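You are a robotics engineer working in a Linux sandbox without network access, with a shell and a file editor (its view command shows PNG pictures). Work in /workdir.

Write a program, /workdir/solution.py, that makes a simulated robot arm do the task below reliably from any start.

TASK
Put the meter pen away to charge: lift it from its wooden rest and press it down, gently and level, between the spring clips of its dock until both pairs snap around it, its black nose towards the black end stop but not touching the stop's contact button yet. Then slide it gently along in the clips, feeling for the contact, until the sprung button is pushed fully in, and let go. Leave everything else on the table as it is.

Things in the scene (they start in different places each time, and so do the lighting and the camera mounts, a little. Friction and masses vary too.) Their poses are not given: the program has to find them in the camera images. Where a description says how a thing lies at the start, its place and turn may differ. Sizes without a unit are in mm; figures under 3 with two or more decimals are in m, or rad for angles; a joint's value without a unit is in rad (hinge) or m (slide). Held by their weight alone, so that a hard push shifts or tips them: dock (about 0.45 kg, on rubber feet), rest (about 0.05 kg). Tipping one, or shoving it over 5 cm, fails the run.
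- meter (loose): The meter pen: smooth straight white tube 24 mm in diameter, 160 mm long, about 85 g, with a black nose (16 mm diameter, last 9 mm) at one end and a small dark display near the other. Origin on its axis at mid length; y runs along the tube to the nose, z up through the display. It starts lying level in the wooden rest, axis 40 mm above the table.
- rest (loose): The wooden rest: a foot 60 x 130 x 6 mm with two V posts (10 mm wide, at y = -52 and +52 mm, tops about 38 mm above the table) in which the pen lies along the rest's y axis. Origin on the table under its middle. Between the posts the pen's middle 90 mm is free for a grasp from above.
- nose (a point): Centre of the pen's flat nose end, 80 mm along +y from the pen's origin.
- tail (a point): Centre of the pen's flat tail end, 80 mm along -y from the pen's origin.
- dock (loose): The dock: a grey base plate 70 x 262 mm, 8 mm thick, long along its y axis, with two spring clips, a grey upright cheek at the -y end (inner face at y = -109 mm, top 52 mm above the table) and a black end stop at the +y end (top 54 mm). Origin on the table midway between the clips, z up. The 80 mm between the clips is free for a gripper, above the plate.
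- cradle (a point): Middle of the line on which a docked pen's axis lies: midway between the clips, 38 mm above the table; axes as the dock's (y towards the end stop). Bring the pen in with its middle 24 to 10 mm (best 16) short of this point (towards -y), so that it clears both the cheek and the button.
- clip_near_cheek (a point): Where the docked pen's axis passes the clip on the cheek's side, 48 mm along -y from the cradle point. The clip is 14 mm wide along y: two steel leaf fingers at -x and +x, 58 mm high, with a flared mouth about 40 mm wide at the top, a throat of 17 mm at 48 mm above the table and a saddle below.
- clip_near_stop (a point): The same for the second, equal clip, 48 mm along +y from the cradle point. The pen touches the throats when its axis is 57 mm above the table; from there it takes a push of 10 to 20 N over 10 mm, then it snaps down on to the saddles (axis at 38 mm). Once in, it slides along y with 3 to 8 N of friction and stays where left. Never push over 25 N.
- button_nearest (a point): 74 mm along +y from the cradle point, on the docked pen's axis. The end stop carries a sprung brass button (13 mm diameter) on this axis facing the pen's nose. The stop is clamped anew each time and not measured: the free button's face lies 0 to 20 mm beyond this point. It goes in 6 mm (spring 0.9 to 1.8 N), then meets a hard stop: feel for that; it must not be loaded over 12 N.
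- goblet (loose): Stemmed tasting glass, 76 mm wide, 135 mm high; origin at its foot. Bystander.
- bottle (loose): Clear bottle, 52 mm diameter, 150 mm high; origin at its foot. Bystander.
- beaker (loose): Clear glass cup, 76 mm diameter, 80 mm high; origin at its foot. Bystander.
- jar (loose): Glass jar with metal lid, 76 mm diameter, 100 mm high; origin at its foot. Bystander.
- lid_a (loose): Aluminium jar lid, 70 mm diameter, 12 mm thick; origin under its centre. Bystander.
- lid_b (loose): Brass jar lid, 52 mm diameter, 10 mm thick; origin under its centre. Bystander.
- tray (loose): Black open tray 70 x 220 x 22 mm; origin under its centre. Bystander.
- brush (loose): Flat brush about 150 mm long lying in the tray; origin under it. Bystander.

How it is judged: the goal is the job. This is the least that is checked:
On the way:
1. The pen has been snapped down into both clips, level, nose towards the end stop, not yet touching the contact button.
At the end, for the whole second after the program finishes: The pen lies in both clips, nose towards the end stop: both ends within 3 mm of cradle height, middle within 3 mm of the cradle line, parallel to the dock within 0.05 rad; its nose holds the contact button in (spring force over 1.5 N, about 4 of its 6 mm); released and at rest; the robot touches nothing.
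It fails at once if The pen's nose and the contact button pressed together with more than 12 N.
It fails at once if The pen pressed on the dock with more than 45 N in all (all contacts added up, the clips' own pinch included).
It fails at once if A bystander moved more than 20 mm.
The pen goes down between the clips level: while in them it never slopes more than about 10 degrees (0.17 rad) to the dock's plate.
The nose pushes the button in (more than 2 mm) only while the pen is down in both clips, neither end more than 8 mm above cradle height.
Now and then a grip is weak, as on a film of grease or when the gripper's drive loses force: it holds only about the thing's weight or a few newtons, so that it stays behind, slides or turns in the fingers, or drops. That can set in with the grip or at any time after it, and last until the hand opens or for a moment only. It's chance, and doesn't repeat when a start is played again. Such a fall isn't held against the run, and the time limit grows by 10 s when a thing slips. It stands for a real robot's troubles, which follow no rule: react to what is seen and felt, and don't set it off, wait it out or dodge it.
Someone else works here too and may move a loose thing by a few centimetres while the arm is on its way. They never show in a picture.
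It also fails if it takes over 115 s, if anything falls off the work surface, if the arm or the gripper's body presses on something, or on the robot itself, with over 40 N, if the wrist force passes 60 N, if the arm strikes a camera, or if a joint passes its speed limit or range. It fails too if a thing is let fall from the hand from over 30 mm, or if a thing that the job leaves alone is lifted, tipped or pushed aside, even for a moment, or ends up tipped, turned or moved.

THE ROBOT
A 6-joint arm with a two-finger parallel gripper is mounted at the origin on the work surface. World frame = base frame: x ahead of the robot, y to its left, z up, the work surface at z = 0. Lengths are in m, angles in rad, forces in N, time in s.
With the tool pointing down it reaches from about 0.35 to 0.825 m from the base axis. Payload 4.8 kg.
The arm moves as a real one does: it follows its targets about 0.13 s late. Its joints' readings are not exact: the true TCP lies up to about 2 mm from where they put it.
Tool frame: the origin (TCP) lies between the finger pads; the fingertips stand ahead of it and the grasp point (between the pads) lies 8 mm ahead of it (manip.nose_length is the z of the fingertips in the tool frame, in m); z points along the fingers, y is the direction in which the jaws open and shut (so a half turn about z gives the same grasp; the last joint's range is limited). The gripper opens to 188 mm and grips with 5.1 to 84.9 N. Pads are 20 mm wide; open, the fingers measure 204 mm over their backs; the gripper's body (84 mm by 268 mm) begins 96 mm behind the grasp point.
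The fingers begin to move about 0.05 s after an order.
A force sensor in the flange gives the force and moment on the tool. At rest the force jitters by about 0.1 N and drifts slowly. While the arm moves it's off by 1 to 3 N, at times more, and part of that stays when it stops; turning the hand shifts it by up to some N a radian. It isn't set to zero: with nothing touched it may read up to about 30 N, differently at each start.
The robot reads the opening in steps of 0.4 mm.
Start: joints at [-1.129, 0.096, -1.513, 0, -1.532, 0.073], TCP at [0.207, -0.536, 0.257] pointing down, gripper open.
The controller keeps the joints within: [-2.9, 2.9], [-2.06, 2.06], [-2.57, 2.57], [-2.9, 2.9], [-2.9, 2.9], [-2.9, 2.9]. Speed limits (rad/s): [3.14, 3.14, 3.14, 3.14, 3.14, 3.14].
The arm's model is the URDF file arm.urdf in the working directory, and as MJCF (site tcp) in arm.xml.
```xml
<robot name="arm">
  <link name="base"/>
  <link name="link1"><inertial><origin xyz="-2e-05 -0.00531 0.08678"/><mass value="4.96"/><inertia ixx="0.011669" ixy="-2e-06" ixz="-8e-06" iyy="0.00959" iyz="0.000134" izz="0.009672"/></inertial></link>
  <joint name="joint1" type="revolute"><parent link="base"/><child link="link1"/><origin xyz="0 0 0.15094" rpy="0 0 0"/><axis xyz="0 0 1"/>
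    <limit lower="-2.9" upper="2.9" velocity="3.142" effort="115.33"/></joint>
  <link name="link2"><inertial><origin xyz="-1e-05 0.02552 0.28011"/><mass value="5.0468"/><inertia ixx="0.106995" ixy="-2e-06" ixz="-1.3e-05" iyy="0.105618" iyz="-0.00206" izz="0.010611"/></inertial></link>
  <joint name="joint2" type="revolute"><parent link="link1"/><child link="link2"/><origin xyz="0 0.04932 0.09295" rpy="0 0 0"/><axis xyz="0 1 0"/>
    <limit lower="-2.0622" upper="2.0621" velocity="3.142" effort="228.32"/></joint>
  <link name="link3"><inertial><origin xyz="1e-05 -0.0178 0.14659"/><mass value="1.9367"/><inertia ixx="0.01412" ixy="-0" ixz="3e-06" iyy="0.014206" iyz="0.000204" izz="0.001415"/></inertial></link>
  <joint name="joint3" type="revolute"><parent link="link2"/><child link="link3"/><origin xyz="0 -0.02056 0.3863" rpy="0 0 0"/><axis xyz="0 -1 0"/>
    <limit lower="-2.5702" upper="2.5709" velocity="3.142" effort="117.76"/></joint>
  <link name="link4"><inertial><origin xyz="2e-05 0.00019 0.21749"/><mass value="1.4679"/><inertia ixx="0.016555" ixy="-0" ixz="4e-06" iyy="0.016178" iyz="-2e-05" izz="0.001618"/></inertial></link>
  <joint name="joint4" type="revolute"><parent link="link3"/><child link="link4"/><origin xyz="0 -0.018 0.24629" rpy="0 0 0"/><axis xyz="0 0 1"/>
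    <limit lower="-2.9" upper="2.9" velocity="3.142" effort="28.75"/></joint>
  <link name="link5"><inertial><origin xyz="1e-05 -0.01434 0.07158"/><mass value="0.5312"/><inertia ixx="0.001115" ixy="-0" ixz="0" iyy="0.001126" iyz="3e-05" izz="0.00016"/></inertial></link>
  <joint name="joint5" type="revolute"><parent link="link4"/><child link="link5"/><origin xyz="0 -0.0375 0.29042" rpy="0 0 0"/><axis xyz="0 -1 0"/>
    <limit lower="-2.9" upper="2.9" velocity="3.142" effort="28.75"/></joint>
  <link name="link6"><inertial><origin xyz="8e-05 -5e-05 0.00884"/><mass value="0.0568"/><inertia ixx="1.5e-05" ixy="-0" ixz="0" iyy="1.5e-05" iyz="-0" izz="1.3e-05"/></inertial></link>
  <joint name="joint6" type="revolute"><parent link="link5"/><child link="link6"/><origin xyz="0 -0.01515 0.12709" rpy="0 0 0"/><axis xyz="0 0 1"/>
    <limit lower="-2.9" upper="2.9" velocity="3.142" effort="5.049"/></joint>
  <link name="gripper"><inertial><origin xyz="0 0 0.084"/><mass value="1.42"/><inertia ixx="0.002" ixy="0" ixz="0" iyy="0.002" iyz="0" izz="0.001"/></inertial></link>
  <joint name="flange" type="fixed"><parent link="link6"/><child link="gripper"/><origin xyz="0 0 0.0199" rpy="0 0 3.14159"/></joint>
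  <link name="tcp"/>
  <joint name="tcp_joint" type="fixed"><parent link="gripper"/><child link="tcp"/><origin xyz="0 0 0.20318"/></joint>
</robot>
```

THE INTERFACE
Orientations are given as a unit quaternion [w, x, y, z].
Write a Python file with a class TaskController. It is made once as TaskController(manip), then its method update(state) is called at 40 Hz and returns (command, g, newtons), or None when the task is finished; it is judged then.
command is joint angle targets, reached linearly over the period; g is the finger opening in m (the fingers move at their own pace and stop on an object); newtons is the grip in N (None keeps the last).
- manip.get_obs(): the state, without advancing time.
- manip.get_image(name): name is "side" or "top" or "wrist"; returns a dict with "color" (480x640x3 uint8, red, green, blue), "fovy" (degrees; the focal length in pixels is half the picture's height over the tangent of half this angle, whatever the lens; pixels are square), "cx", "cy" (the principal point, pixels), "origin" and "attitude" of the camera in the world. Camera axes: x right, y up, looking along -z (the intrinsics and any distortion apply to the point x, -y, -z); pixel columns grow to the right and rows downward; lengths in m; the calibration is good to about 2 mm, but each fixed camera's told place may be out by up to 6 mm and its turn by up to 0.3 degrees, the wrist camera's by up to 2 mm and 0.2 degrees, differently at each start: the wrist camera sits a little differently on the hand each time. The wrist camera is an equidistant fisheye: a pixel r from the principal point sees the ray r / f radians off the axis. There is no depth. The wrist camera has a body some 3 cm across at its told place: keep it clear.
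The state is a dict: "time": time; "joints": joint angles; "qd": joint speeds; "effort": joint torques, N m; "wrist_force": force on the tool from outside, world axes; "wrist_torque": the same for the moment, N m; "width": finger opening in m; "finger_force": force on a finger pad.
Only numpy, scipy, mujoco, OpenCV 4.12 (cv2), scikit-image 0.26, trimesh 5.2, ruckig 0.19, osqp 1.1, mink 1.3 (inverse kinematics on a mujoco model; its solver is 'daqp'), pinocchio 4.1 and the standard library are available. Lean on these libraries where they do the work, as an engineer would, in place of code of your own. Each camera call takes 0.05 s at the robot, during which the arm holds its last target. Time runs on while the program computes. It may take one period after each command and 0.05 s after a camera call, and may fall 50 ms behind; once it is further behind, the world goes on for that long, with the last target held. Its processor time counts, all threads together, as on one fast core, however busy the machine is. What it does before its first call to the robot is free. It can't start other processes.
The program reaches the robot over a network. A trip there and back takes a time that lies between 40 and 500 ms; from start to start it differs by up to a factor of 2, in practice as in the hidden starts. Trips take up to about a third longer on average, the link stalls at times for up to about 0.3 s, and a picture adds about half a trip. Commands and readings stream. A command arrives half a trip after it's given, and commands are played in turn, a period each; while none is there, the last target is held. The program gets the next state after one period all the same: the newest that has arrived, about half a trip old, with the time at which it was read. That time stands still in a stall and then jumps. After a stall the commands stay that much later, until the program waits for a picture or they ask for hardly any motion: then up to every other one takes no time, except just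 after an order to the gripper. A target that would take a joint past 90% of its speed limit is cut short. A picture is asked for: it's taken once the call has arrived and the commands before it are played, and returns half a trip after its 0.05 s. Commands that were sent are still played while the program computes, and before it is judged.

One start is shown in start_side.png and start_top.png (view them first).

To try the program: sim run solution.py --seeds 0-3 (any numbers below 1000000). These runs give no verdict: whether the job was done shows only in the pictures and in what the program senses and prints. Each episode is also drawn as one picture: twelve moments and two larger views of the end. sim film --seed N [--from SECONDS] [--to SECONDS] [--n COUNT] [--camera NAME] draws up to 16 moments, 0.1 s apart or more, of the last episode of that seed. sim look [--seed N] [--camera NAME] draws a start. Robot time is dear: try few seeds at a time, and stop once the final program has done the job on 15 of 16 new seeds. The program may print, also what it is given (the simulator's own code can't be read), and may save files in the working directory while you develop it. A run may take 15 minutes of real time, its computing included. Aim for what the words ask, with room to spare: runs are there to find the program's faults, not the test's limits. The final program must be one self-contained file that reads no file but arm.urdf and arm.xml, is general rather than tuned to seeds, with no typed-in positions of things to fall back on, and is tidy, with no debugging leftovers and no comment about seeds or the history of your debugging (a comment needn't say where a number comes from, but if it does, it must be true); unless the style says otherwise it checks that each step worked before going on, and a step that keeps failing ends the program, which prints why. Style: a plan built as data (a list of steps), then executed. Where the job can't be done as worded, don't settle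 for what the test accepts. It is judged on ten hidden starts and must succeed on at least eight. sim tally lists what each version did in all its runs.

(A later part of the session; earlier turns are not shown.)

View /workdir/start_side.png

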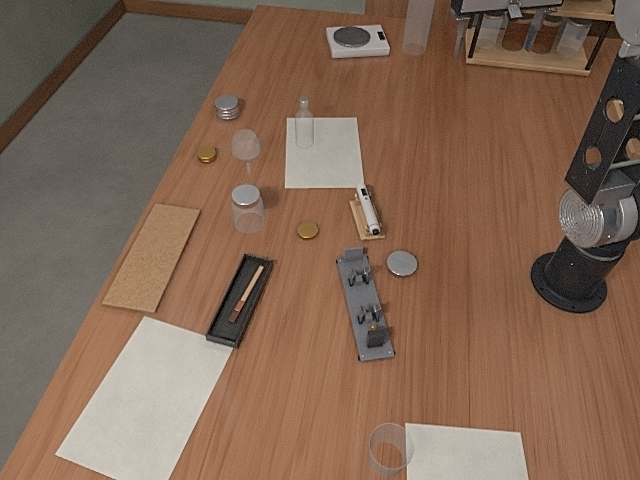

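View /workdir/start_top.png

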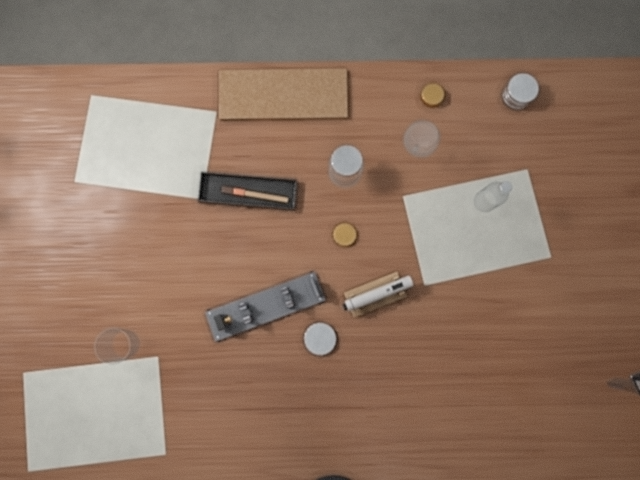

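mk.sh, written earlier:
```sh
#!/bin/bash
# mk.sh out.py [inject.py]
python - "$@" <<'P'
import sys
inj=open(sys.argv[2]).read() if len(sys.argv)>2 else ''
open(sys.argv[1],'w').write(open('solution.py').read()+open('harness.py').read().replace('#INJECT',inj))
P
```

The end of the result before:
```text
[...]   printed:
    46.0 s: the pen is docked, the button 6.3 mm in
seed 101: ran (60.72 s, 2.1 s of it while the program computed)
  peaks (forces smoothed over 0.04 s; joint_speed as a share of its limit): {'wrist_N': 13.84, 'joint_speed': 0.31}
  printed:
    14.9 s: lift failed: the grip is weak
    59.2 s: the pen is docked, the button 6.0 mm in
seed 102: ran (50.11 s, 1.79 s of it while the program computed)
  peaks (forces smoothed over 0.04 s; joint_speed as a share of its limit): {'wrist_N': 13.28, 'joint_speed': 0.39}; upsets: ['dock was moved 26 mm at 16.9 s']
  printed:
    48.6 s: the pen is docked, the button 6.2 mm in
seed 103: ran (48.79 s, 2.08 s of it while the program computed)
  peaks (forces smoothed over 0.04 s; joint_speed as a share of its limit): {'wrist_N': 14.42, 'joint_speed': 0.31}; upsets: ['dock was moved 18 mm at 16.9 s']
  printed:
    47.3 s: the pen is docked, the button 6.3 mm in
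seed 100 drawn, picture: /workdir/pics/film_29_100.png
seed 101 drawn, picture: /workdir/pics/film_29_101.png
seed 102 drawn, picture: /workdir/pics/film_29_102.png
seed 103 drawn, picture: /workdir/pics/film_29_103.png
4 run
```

```bash
cd /workdir; sim run solution.py --seeds 104-109 | grep -v drawn; sim run solution.py --seeds 110-115 | grep -v drawn
```

```text
seed 104: ran (46.03 s, 3.35 s of it while the program computed)
  peaks (forces smoothed over 0.04 s; joint_speed as a share of its limit): {'wrist_N': 13.91, 'joint_speed': 0.36}
  printed:
    44.5 s: the pen is docked, the button 6.2 mm in
seed 105: ran (47.38 s, 2.3 s of it while the program computed)
  peaks (forces smoothed over 0.04 s; joint_speed as a share of its limit): {'wrist_N': 15.17, 'joint_speed': 0.32}; upsets: ['dock was moved 29 mm at 17.3 s']
  printed:
    45.9 s: the pen is docked, the button 6.0 mm in
seed 106: ran (67.36 s, 2.47 s of it while the program computed)
  peaks (forces smoothed over 0.04 s; joint_speed as a share of its limit): {'wrist_N': 15.15, 'joint_speed': 0.32}
  printed:
    14.7 s: lift failed: the grip is weak
    65.8 s: the pen is docked, the button 6.1 mm in
seed 107: ran (46.27 s, 1.79 s of it while the program computed)
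  peaks (forces smoothed over 0.04 s; joint_speed as a share of its limit): {'wrist_N': 16.55, 'joint_speed': 0.32}
  printed:
    44.8 s: the pen is docked, the button 6.2 mm in
seed 108: ran (56.97 s, 3.34 s of it while the program computed)
  peaks (forces smoothed over 0.04 s; joint_speed as a share of its limit): {'wrist_N': 14.64, 'joint_speed': 0.34}; upsets: ['dock was moved 27 mm at 17.1 s']
  printed:
    23.9 s: press failed: the grip is weak
    55.3 s: the pen is docked, the button 6.4 mm in
seed 109: ran (48.32 s, 2.35 s of it while the program computed)
  peaks (forces smoothed over 0.04 s; joint_speed as a share of its limit): {'wrist_N': 16.65, 'joint_speed': 0.41}
  printed:
    46.8 s: the pen is docked, the button 6.0 mm in
6 run
seed 110: ran (43.83 s, 2.13 s of it while the program computed)
  peaks (forces smoothed over 0.04 s; joint_speed as a share of its limit): {'wrist_N': 13.9, 'joint_speed': 0.4}
  printed:
    42.3 s: the pen is docked, the button 6.1 mm in
seed 111: ran (47.29 s, 2.61 s of it while the program computed)
  peaks (forces smoothed over 0.04 s; joint_speed as a share of its limit): {'wrist_N': 14.12, 'joint_speed': 0.32}
  printed:
    45.8 s: the pen is docked, the button 6.4 mm in
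seed 112: ran (44.05 s, 2.29 s of it while the program computed)
  peaks (forces smoothed over 0.04 s; joint_speed as a share of its limit): {'wrist_N': 14.47, 'joint_speed': 0.32}
  printed:
    42.5 s: the pen is docked, the button 6.2 mm in
seed 113: ran (47.58 s, 3.18 s of it while the program computed)
  peaks (forces smoothed over 0.04 s; joint_speed as a share of its limit): {'wrist_N': 14.23, 'joint_speed': 0.39}
  printed:
    46.1 s: the pen is docked, the button 5.9 mm in
seed 114: ran (45.77 s, 1.26 s of it while the program computed)
  peaks (forces smoothed over 0.04 s; joint_speed as a share of its limit): {'wrist_N': 15.25, 'joint_speed': 0.29}
  printed:
    44.3 s: the pen is docked, the button 6.3 mm in
seed 115: ran (43.58 s, 2.06 s of it while the program computed)
  peaks (forces smoothed over 0.04 s; joint_speed as a share of its limit): {'wrist_N': 16.31, 'joint_speed': 0.3}
  printed:
    42.1 s: the pen is docked, the button 6.5 mm in
6 run
```

```bash
cd /workdir; for s in $(seq 100 115); do sim look --seed $s --camera top >/dev/null; cp $(ls -t pics/look_* | head -1) looks/top_$s.png; done; python - <<'E'
import cv2,glob,numpy as np
W=[];D=[]
for s in range(100,116):
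    f=cv2.imread(glob.glob(f'pics/film_*_{s}.png')[-1]);w=cv2.resize(f[675+135:675+300,290:400],None,fx=2.2,fy=2.2,interpolation=cv2.INTER_CUBIC);cv2.putText(w,str(s),(4,18),0,.6,(0,255,0),2);W.append(w)
    b=f[675:,600:];a=cv2.resize(cv2.imread(f'looks/top_{s}.png'),b.shape[1::-1],interpolation=cv2.INTER_AREA)
    g=lambda x:cv2.GaussianBlur(cv2.cvtColor(x,cv2.COLOR_BGR2GRAY),(0,0),.7)
    d=np.dstack([g(b),g(b),g(a)])[70:380,70:560].copy();cv2.putText(d,str(s),(4,18),0,.6,(0,255,0),2);D.append(d)
cv2.imwrite('m.png',np.vstack([np.hstack(W[:8]),np.hstack(W[8:])]));cv2.imwrite('m2.png',np.vstack([np.hstack(D[i:i+4]) for i in range(0,16,4)]))
E
sim tally solution.py
```

View /workdir/m.png

View /workdir/m2.png

```text
versions 1-5: 8 runs
version 6, test.py: 3 runs, on seeds 4-6; peak wrist force 19 N, highest fall 0 mm, largest shift of a thing to be left alone 2 mm
version 7, test.py: 3 runs, on seeds 6-8; peak wrist force 19 N, highest fall 0 mm, largest shift of a thing to be left alone 3 mm
version 8, test.py: 3 runs, on seeds 9-10,12; peak wrist force 16 N, highest fall 138 mm, largest shift of a thing to be left alone 2 mm
version 9, test_26.py: 1 runs, on seeds 26; peak wrist force 14 N, highest fall 113 mm, largest shift of a thing to be left alone 19 mm
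version 10, test_13.py: 1 runs, on seeds 13; peak wrist force 11 N, highest fall 0 mm, largest shift of a thing to be left alone 4 mm
version 11, test_21.py: 1 runs, on seeds 21; peak wrist force 25 N, highest fall 0 mm, largest shift of a thing to be left alone 1 mm
version 12, test_14.py: 1 runs, on seeds 14; peak wrist force 19 N, highest fall 0 mm, largest shift of a thing to be left alone 2 mm
version 13, test_13.py: 1 runs, on seeds 13; peak wrist force 13 N, highest fall 78 mm, largest shift of a thing to be left alone 4 mm
version 14, test_21.py: 1 runs, on seeds 21; peak wrist force 15 N, highest fall 0 mm, largest shift of a thing to be left alone 1 mm
version 15, test_23.py: 1 runs, on seeds 23; peak wrist force 13 N, highest fall 101 mm, largest shift of a thing to be left alone 7 mm
version 16, test_31.py: 1 runs, on seeds 31; peak wrist force 12 N, highest fall 92 mm, largest shift of a thing to be left alone 6 mm
version 17, solution.py as it stands: 16 runs, on seeds 100-115; peak wrist force 17 N, highest fall 0 mm, largest shift of a thing to be left alone 4 mm
```

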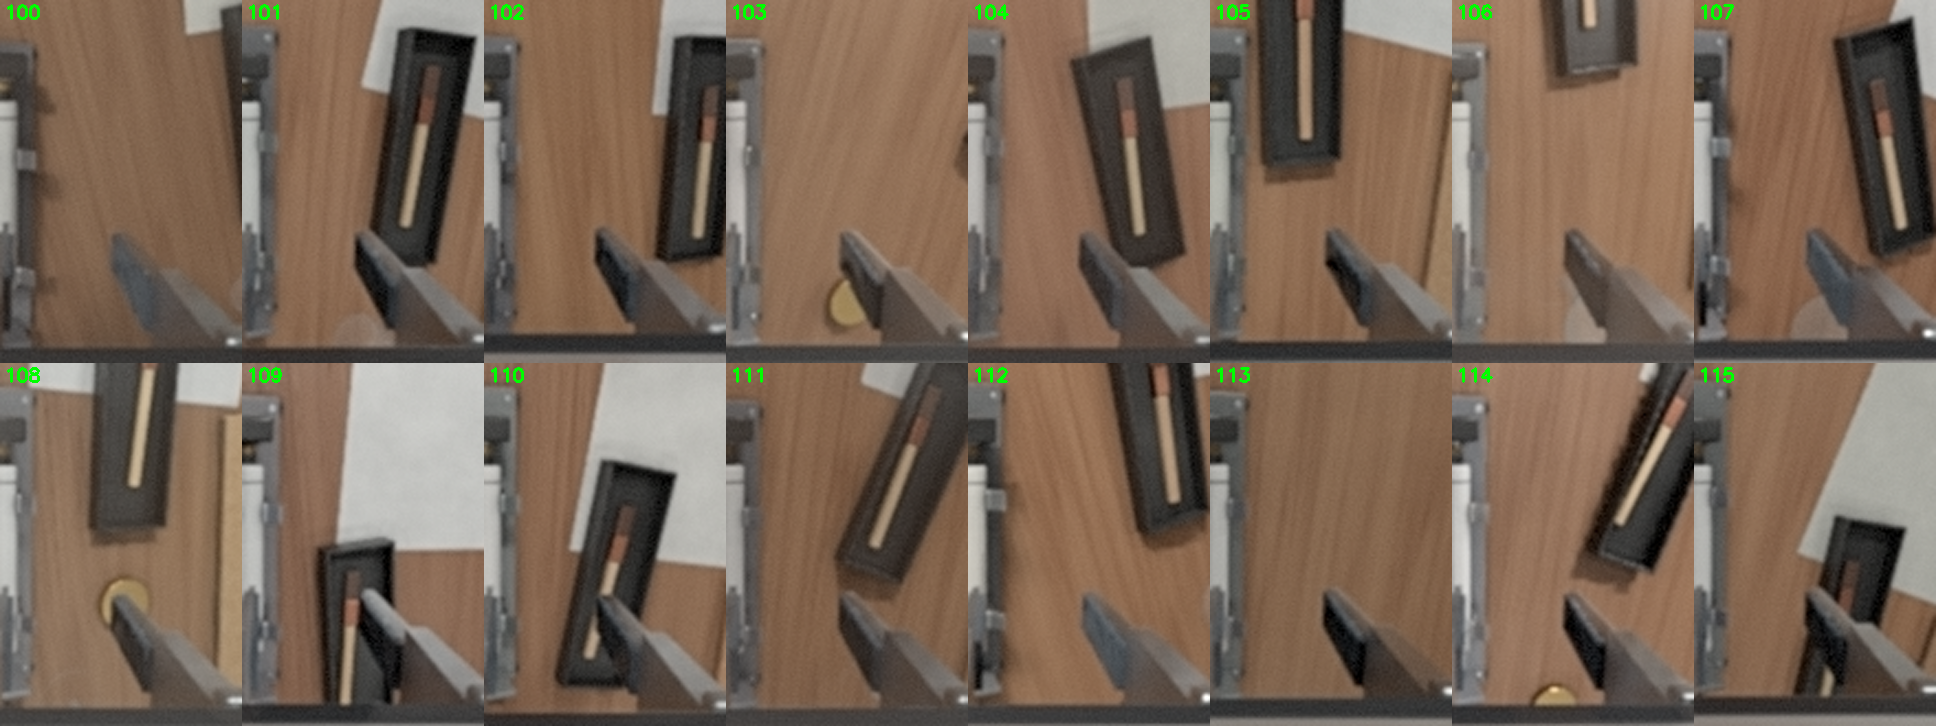

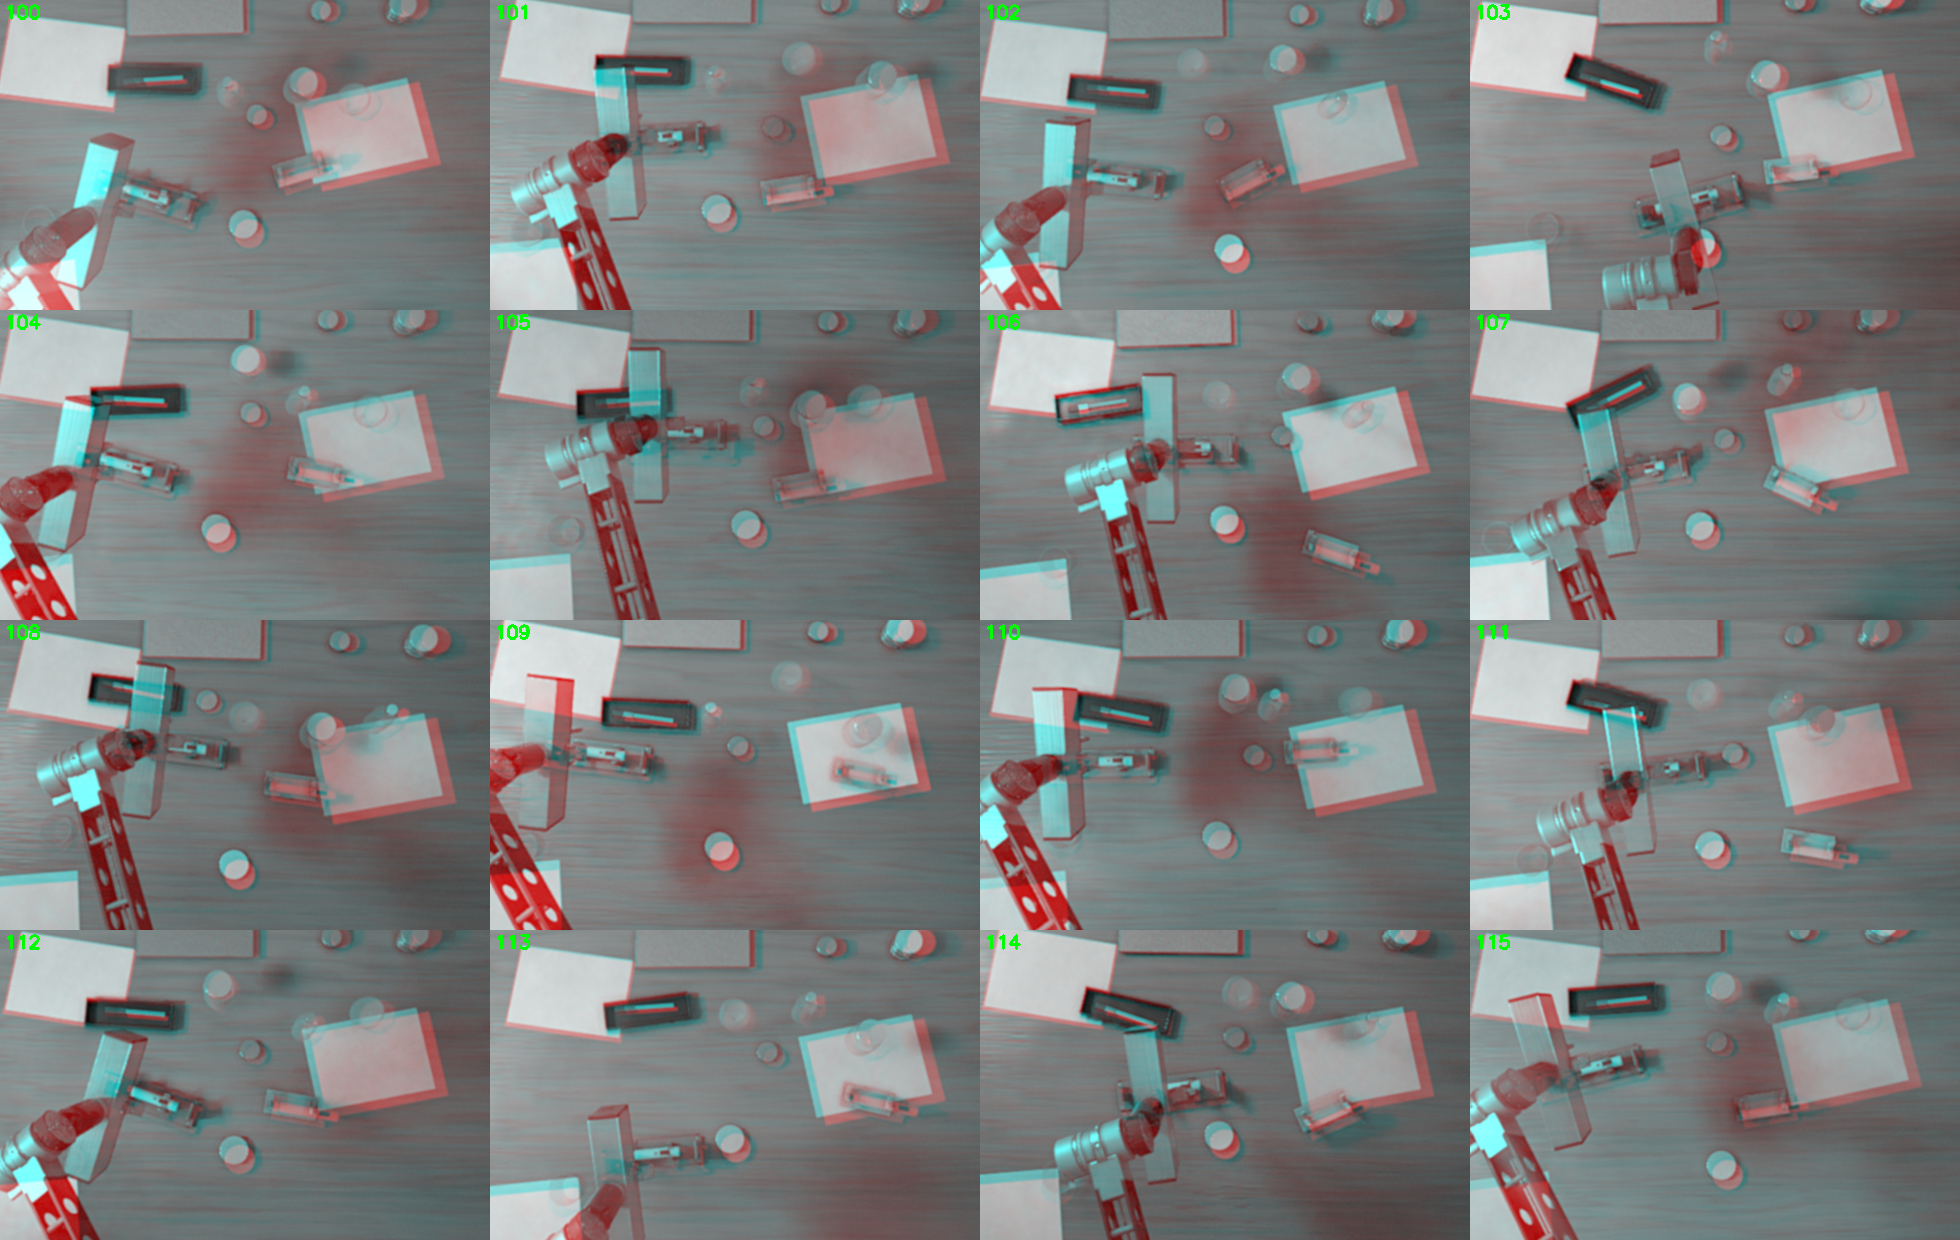

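```bash
cd /workdir; python - <<'E'
import cv2,glob,numpy as np
W=[]
for s in range(100,116):
    f=cv2.imread(glob.glob(f'pics/film_*_{s}.png')[-1]);w=cv2.resize(f[675+138:675+295,255:320],None,fx=3.7,fy=3.7,interpolation=cv2.INTER_CUBIC);w=(255*(w/255)**.75).astype(np.uint8);cv2.putText(w,str(s),(4,18),0,.6,(0,255,0),2);W.append(w)
cv2.imwrite('m.png',np.vstack([np.hstack(W[:8]),np.hstack(W[8:])]))
E
mkdir -p dev; mv base.py vis.py probe*.py t.py t2.py test*.py i_*.py inj*.py exp1.py o_*.txt out.txt dbg.py lg.py show.py ed.py harness.py mk.sh verb data looks m2.png dev/; grep -n -i "seed\|todo\|debug\|open(" solution.py; ls
```

View /workdir/m.png

```text
arm.urdf
arm.xml
dev
m.png
pics
solution.py
start_side.png
start_top.png
```

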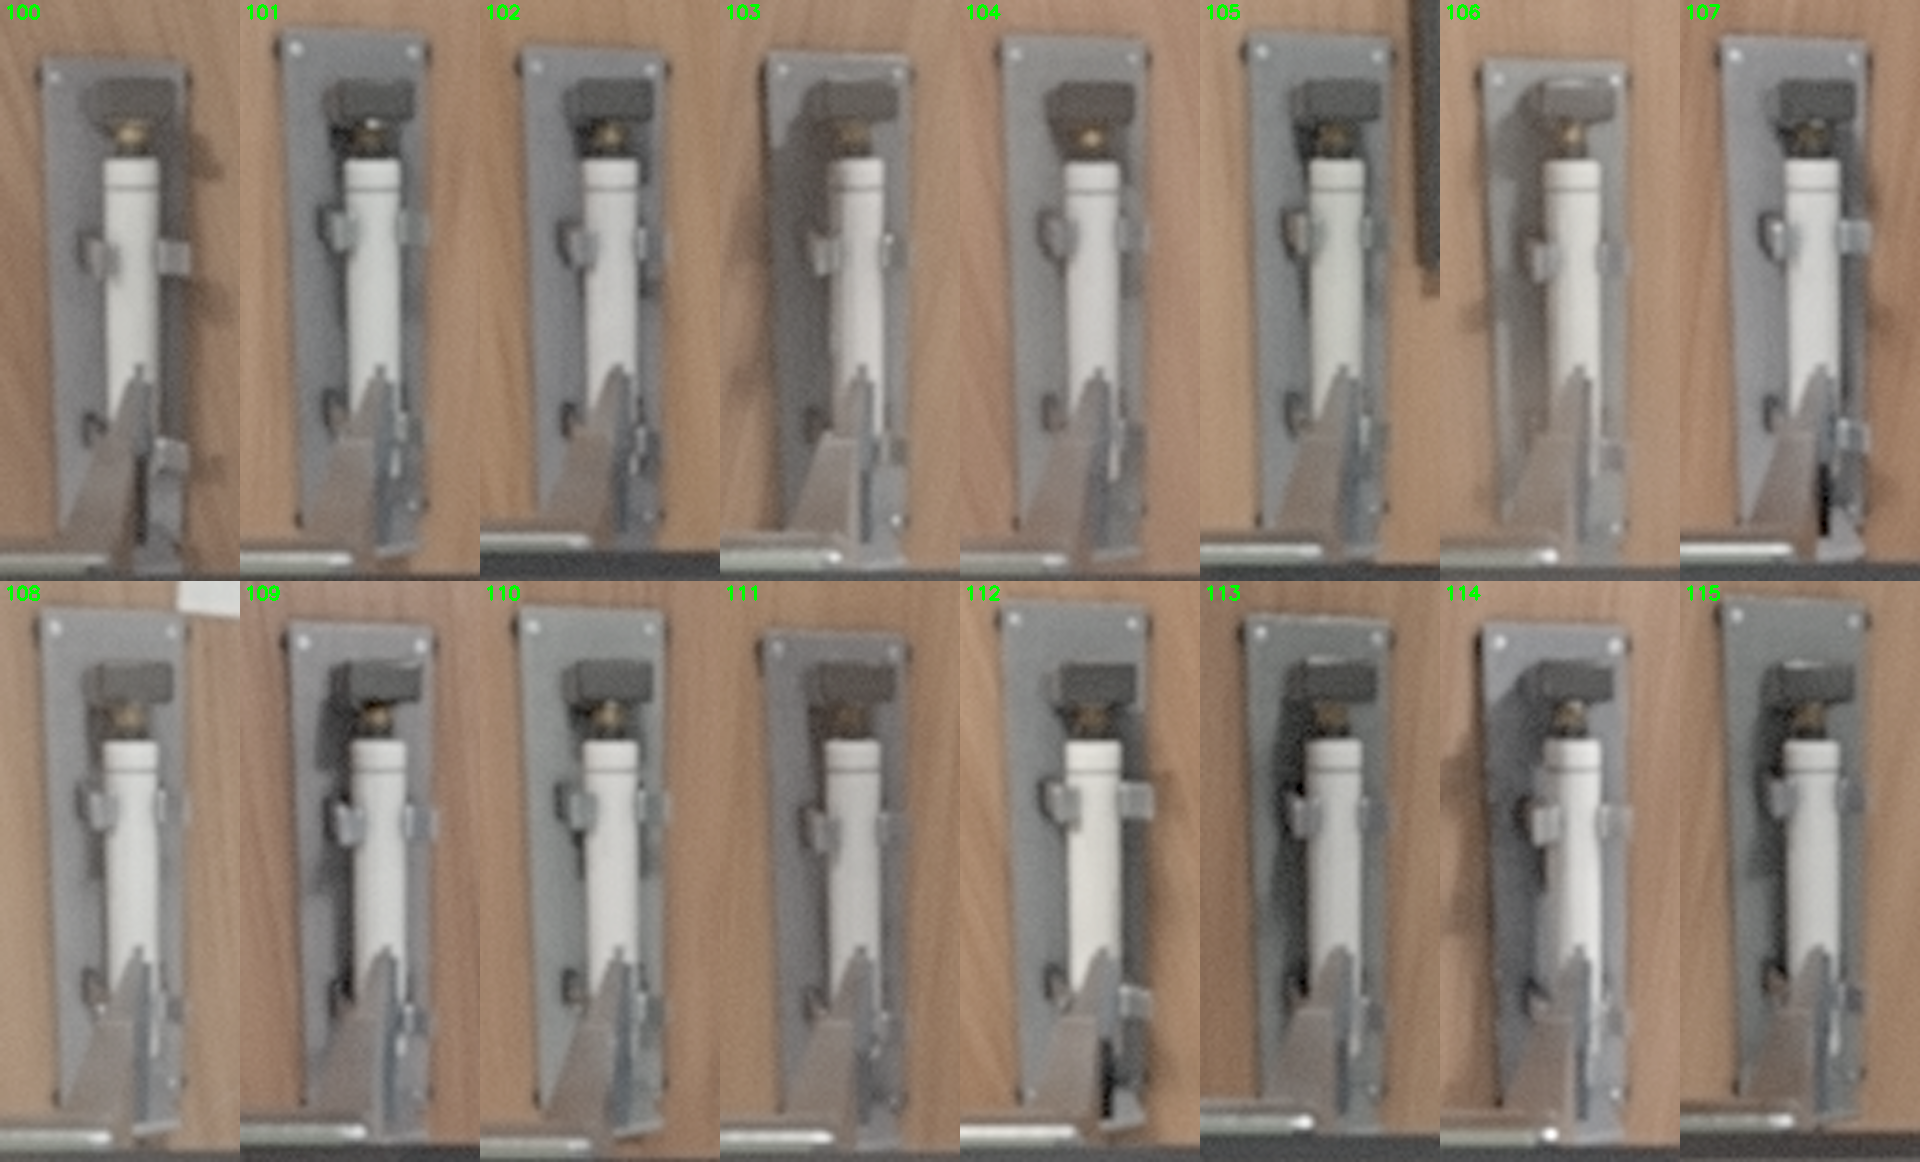

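```bash
cd /workdir && ls -la && python -m py_compile solution.py && echo compiled; rm -rf __pycache__; sim tally | tail -40
```

```text
total 3228
drwxr-xr-x  4 agent agent    4096 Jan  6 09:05 .
drwxr-xr-x 23 root  root     4096 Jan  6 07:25 ..
-rw-r--r--  1 agent agent    3037 Jan  1  1970 arm.urdf
-rw-r--r--  1 agent agent    2080 Jan  1  1970 arm.xml
drwxr-xr-x  4 agent agent    4096 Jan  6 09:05 dev
-rw-r--r--  1 agent agent 2385149 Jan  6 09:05 m.png
drwxr-xr-x  2 agent agent    4096 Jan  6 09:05 pics
-rw-r--r--  1 agent agent   43924 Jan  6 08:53 solution.py
-rw-r--r--  1 agent agent  458074 Jan  1  1970 start_side.png
-rw-r--r--  1 agent agent  386056 Jan  1  1970 start_top.png
compiled
versions 1-5: 8 runs
version 6, test.py: 3 runs, on seeds 4-6; peak wrist force 19 N, highest fall 0 mm, largest shift of a thing to be left alone 2 mm
version 7, test.py: 3 runs, on seeds 6-8; peak wrist force 19 N, highest fall 0 mm, largest shift of a thing to be left alone 3 mm
version 8, test.py: 3 runs, on seeds 9-10,12; peak wrist force 16 N, highest fall 138 mm, largest shift of a thing to be left alone 2 mm
version 9, test_26.py: 1 runs, on seeds 26; peak wrist force 14 N, highest fall 113 mm, largest shift of a thing to be left alone 19 mm
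version 10, test_13.py: 1 runs, on seeds 13; peak wrist force 11 N, highest fall 0 mm, largest shift of a thing to be left alone 4 mm
version 11, test_21.py: 1 runs, on seeds 21; peak wrist force 25 N, highest fall 0 mm, largest shift of a thing to be left alone 1 mm
version 12, test_14.py: 1 runs, on seeds 14; peak wrist force 19 N, highest fall 0 mm, largest shift of a thing to be left alone 2 mm
version 13, test_13.py: 1 runs, on seeds 13; peak wrist force 13 N, highest fall 78 mm, largest shift of a thing to be left alone 4 mm
version 14, test_21.py: 1 runs, on seeds 21; peak wrist force 15 N, highest fall 0 mm, largest shift of a thing to be left alone 1 mm
version 15, test_23.py: 1 runs, on seeds 23; peak wrist force 13 N, highest fall 101 mm, largest shift of a thing to be left alone 7 mm
version 16, test_31.py: 1 runs, on seeds 31; peak wrist force 12 N, highest fall 92 mm, largest shift of a thing to be left alone 6 mm
version 17, solution.py as it stands: 16 runs, on seeds 100-115; peak wrist force 17 N, highest fall 0 mm, largest shift of a thing to be left alone 4 mm
```

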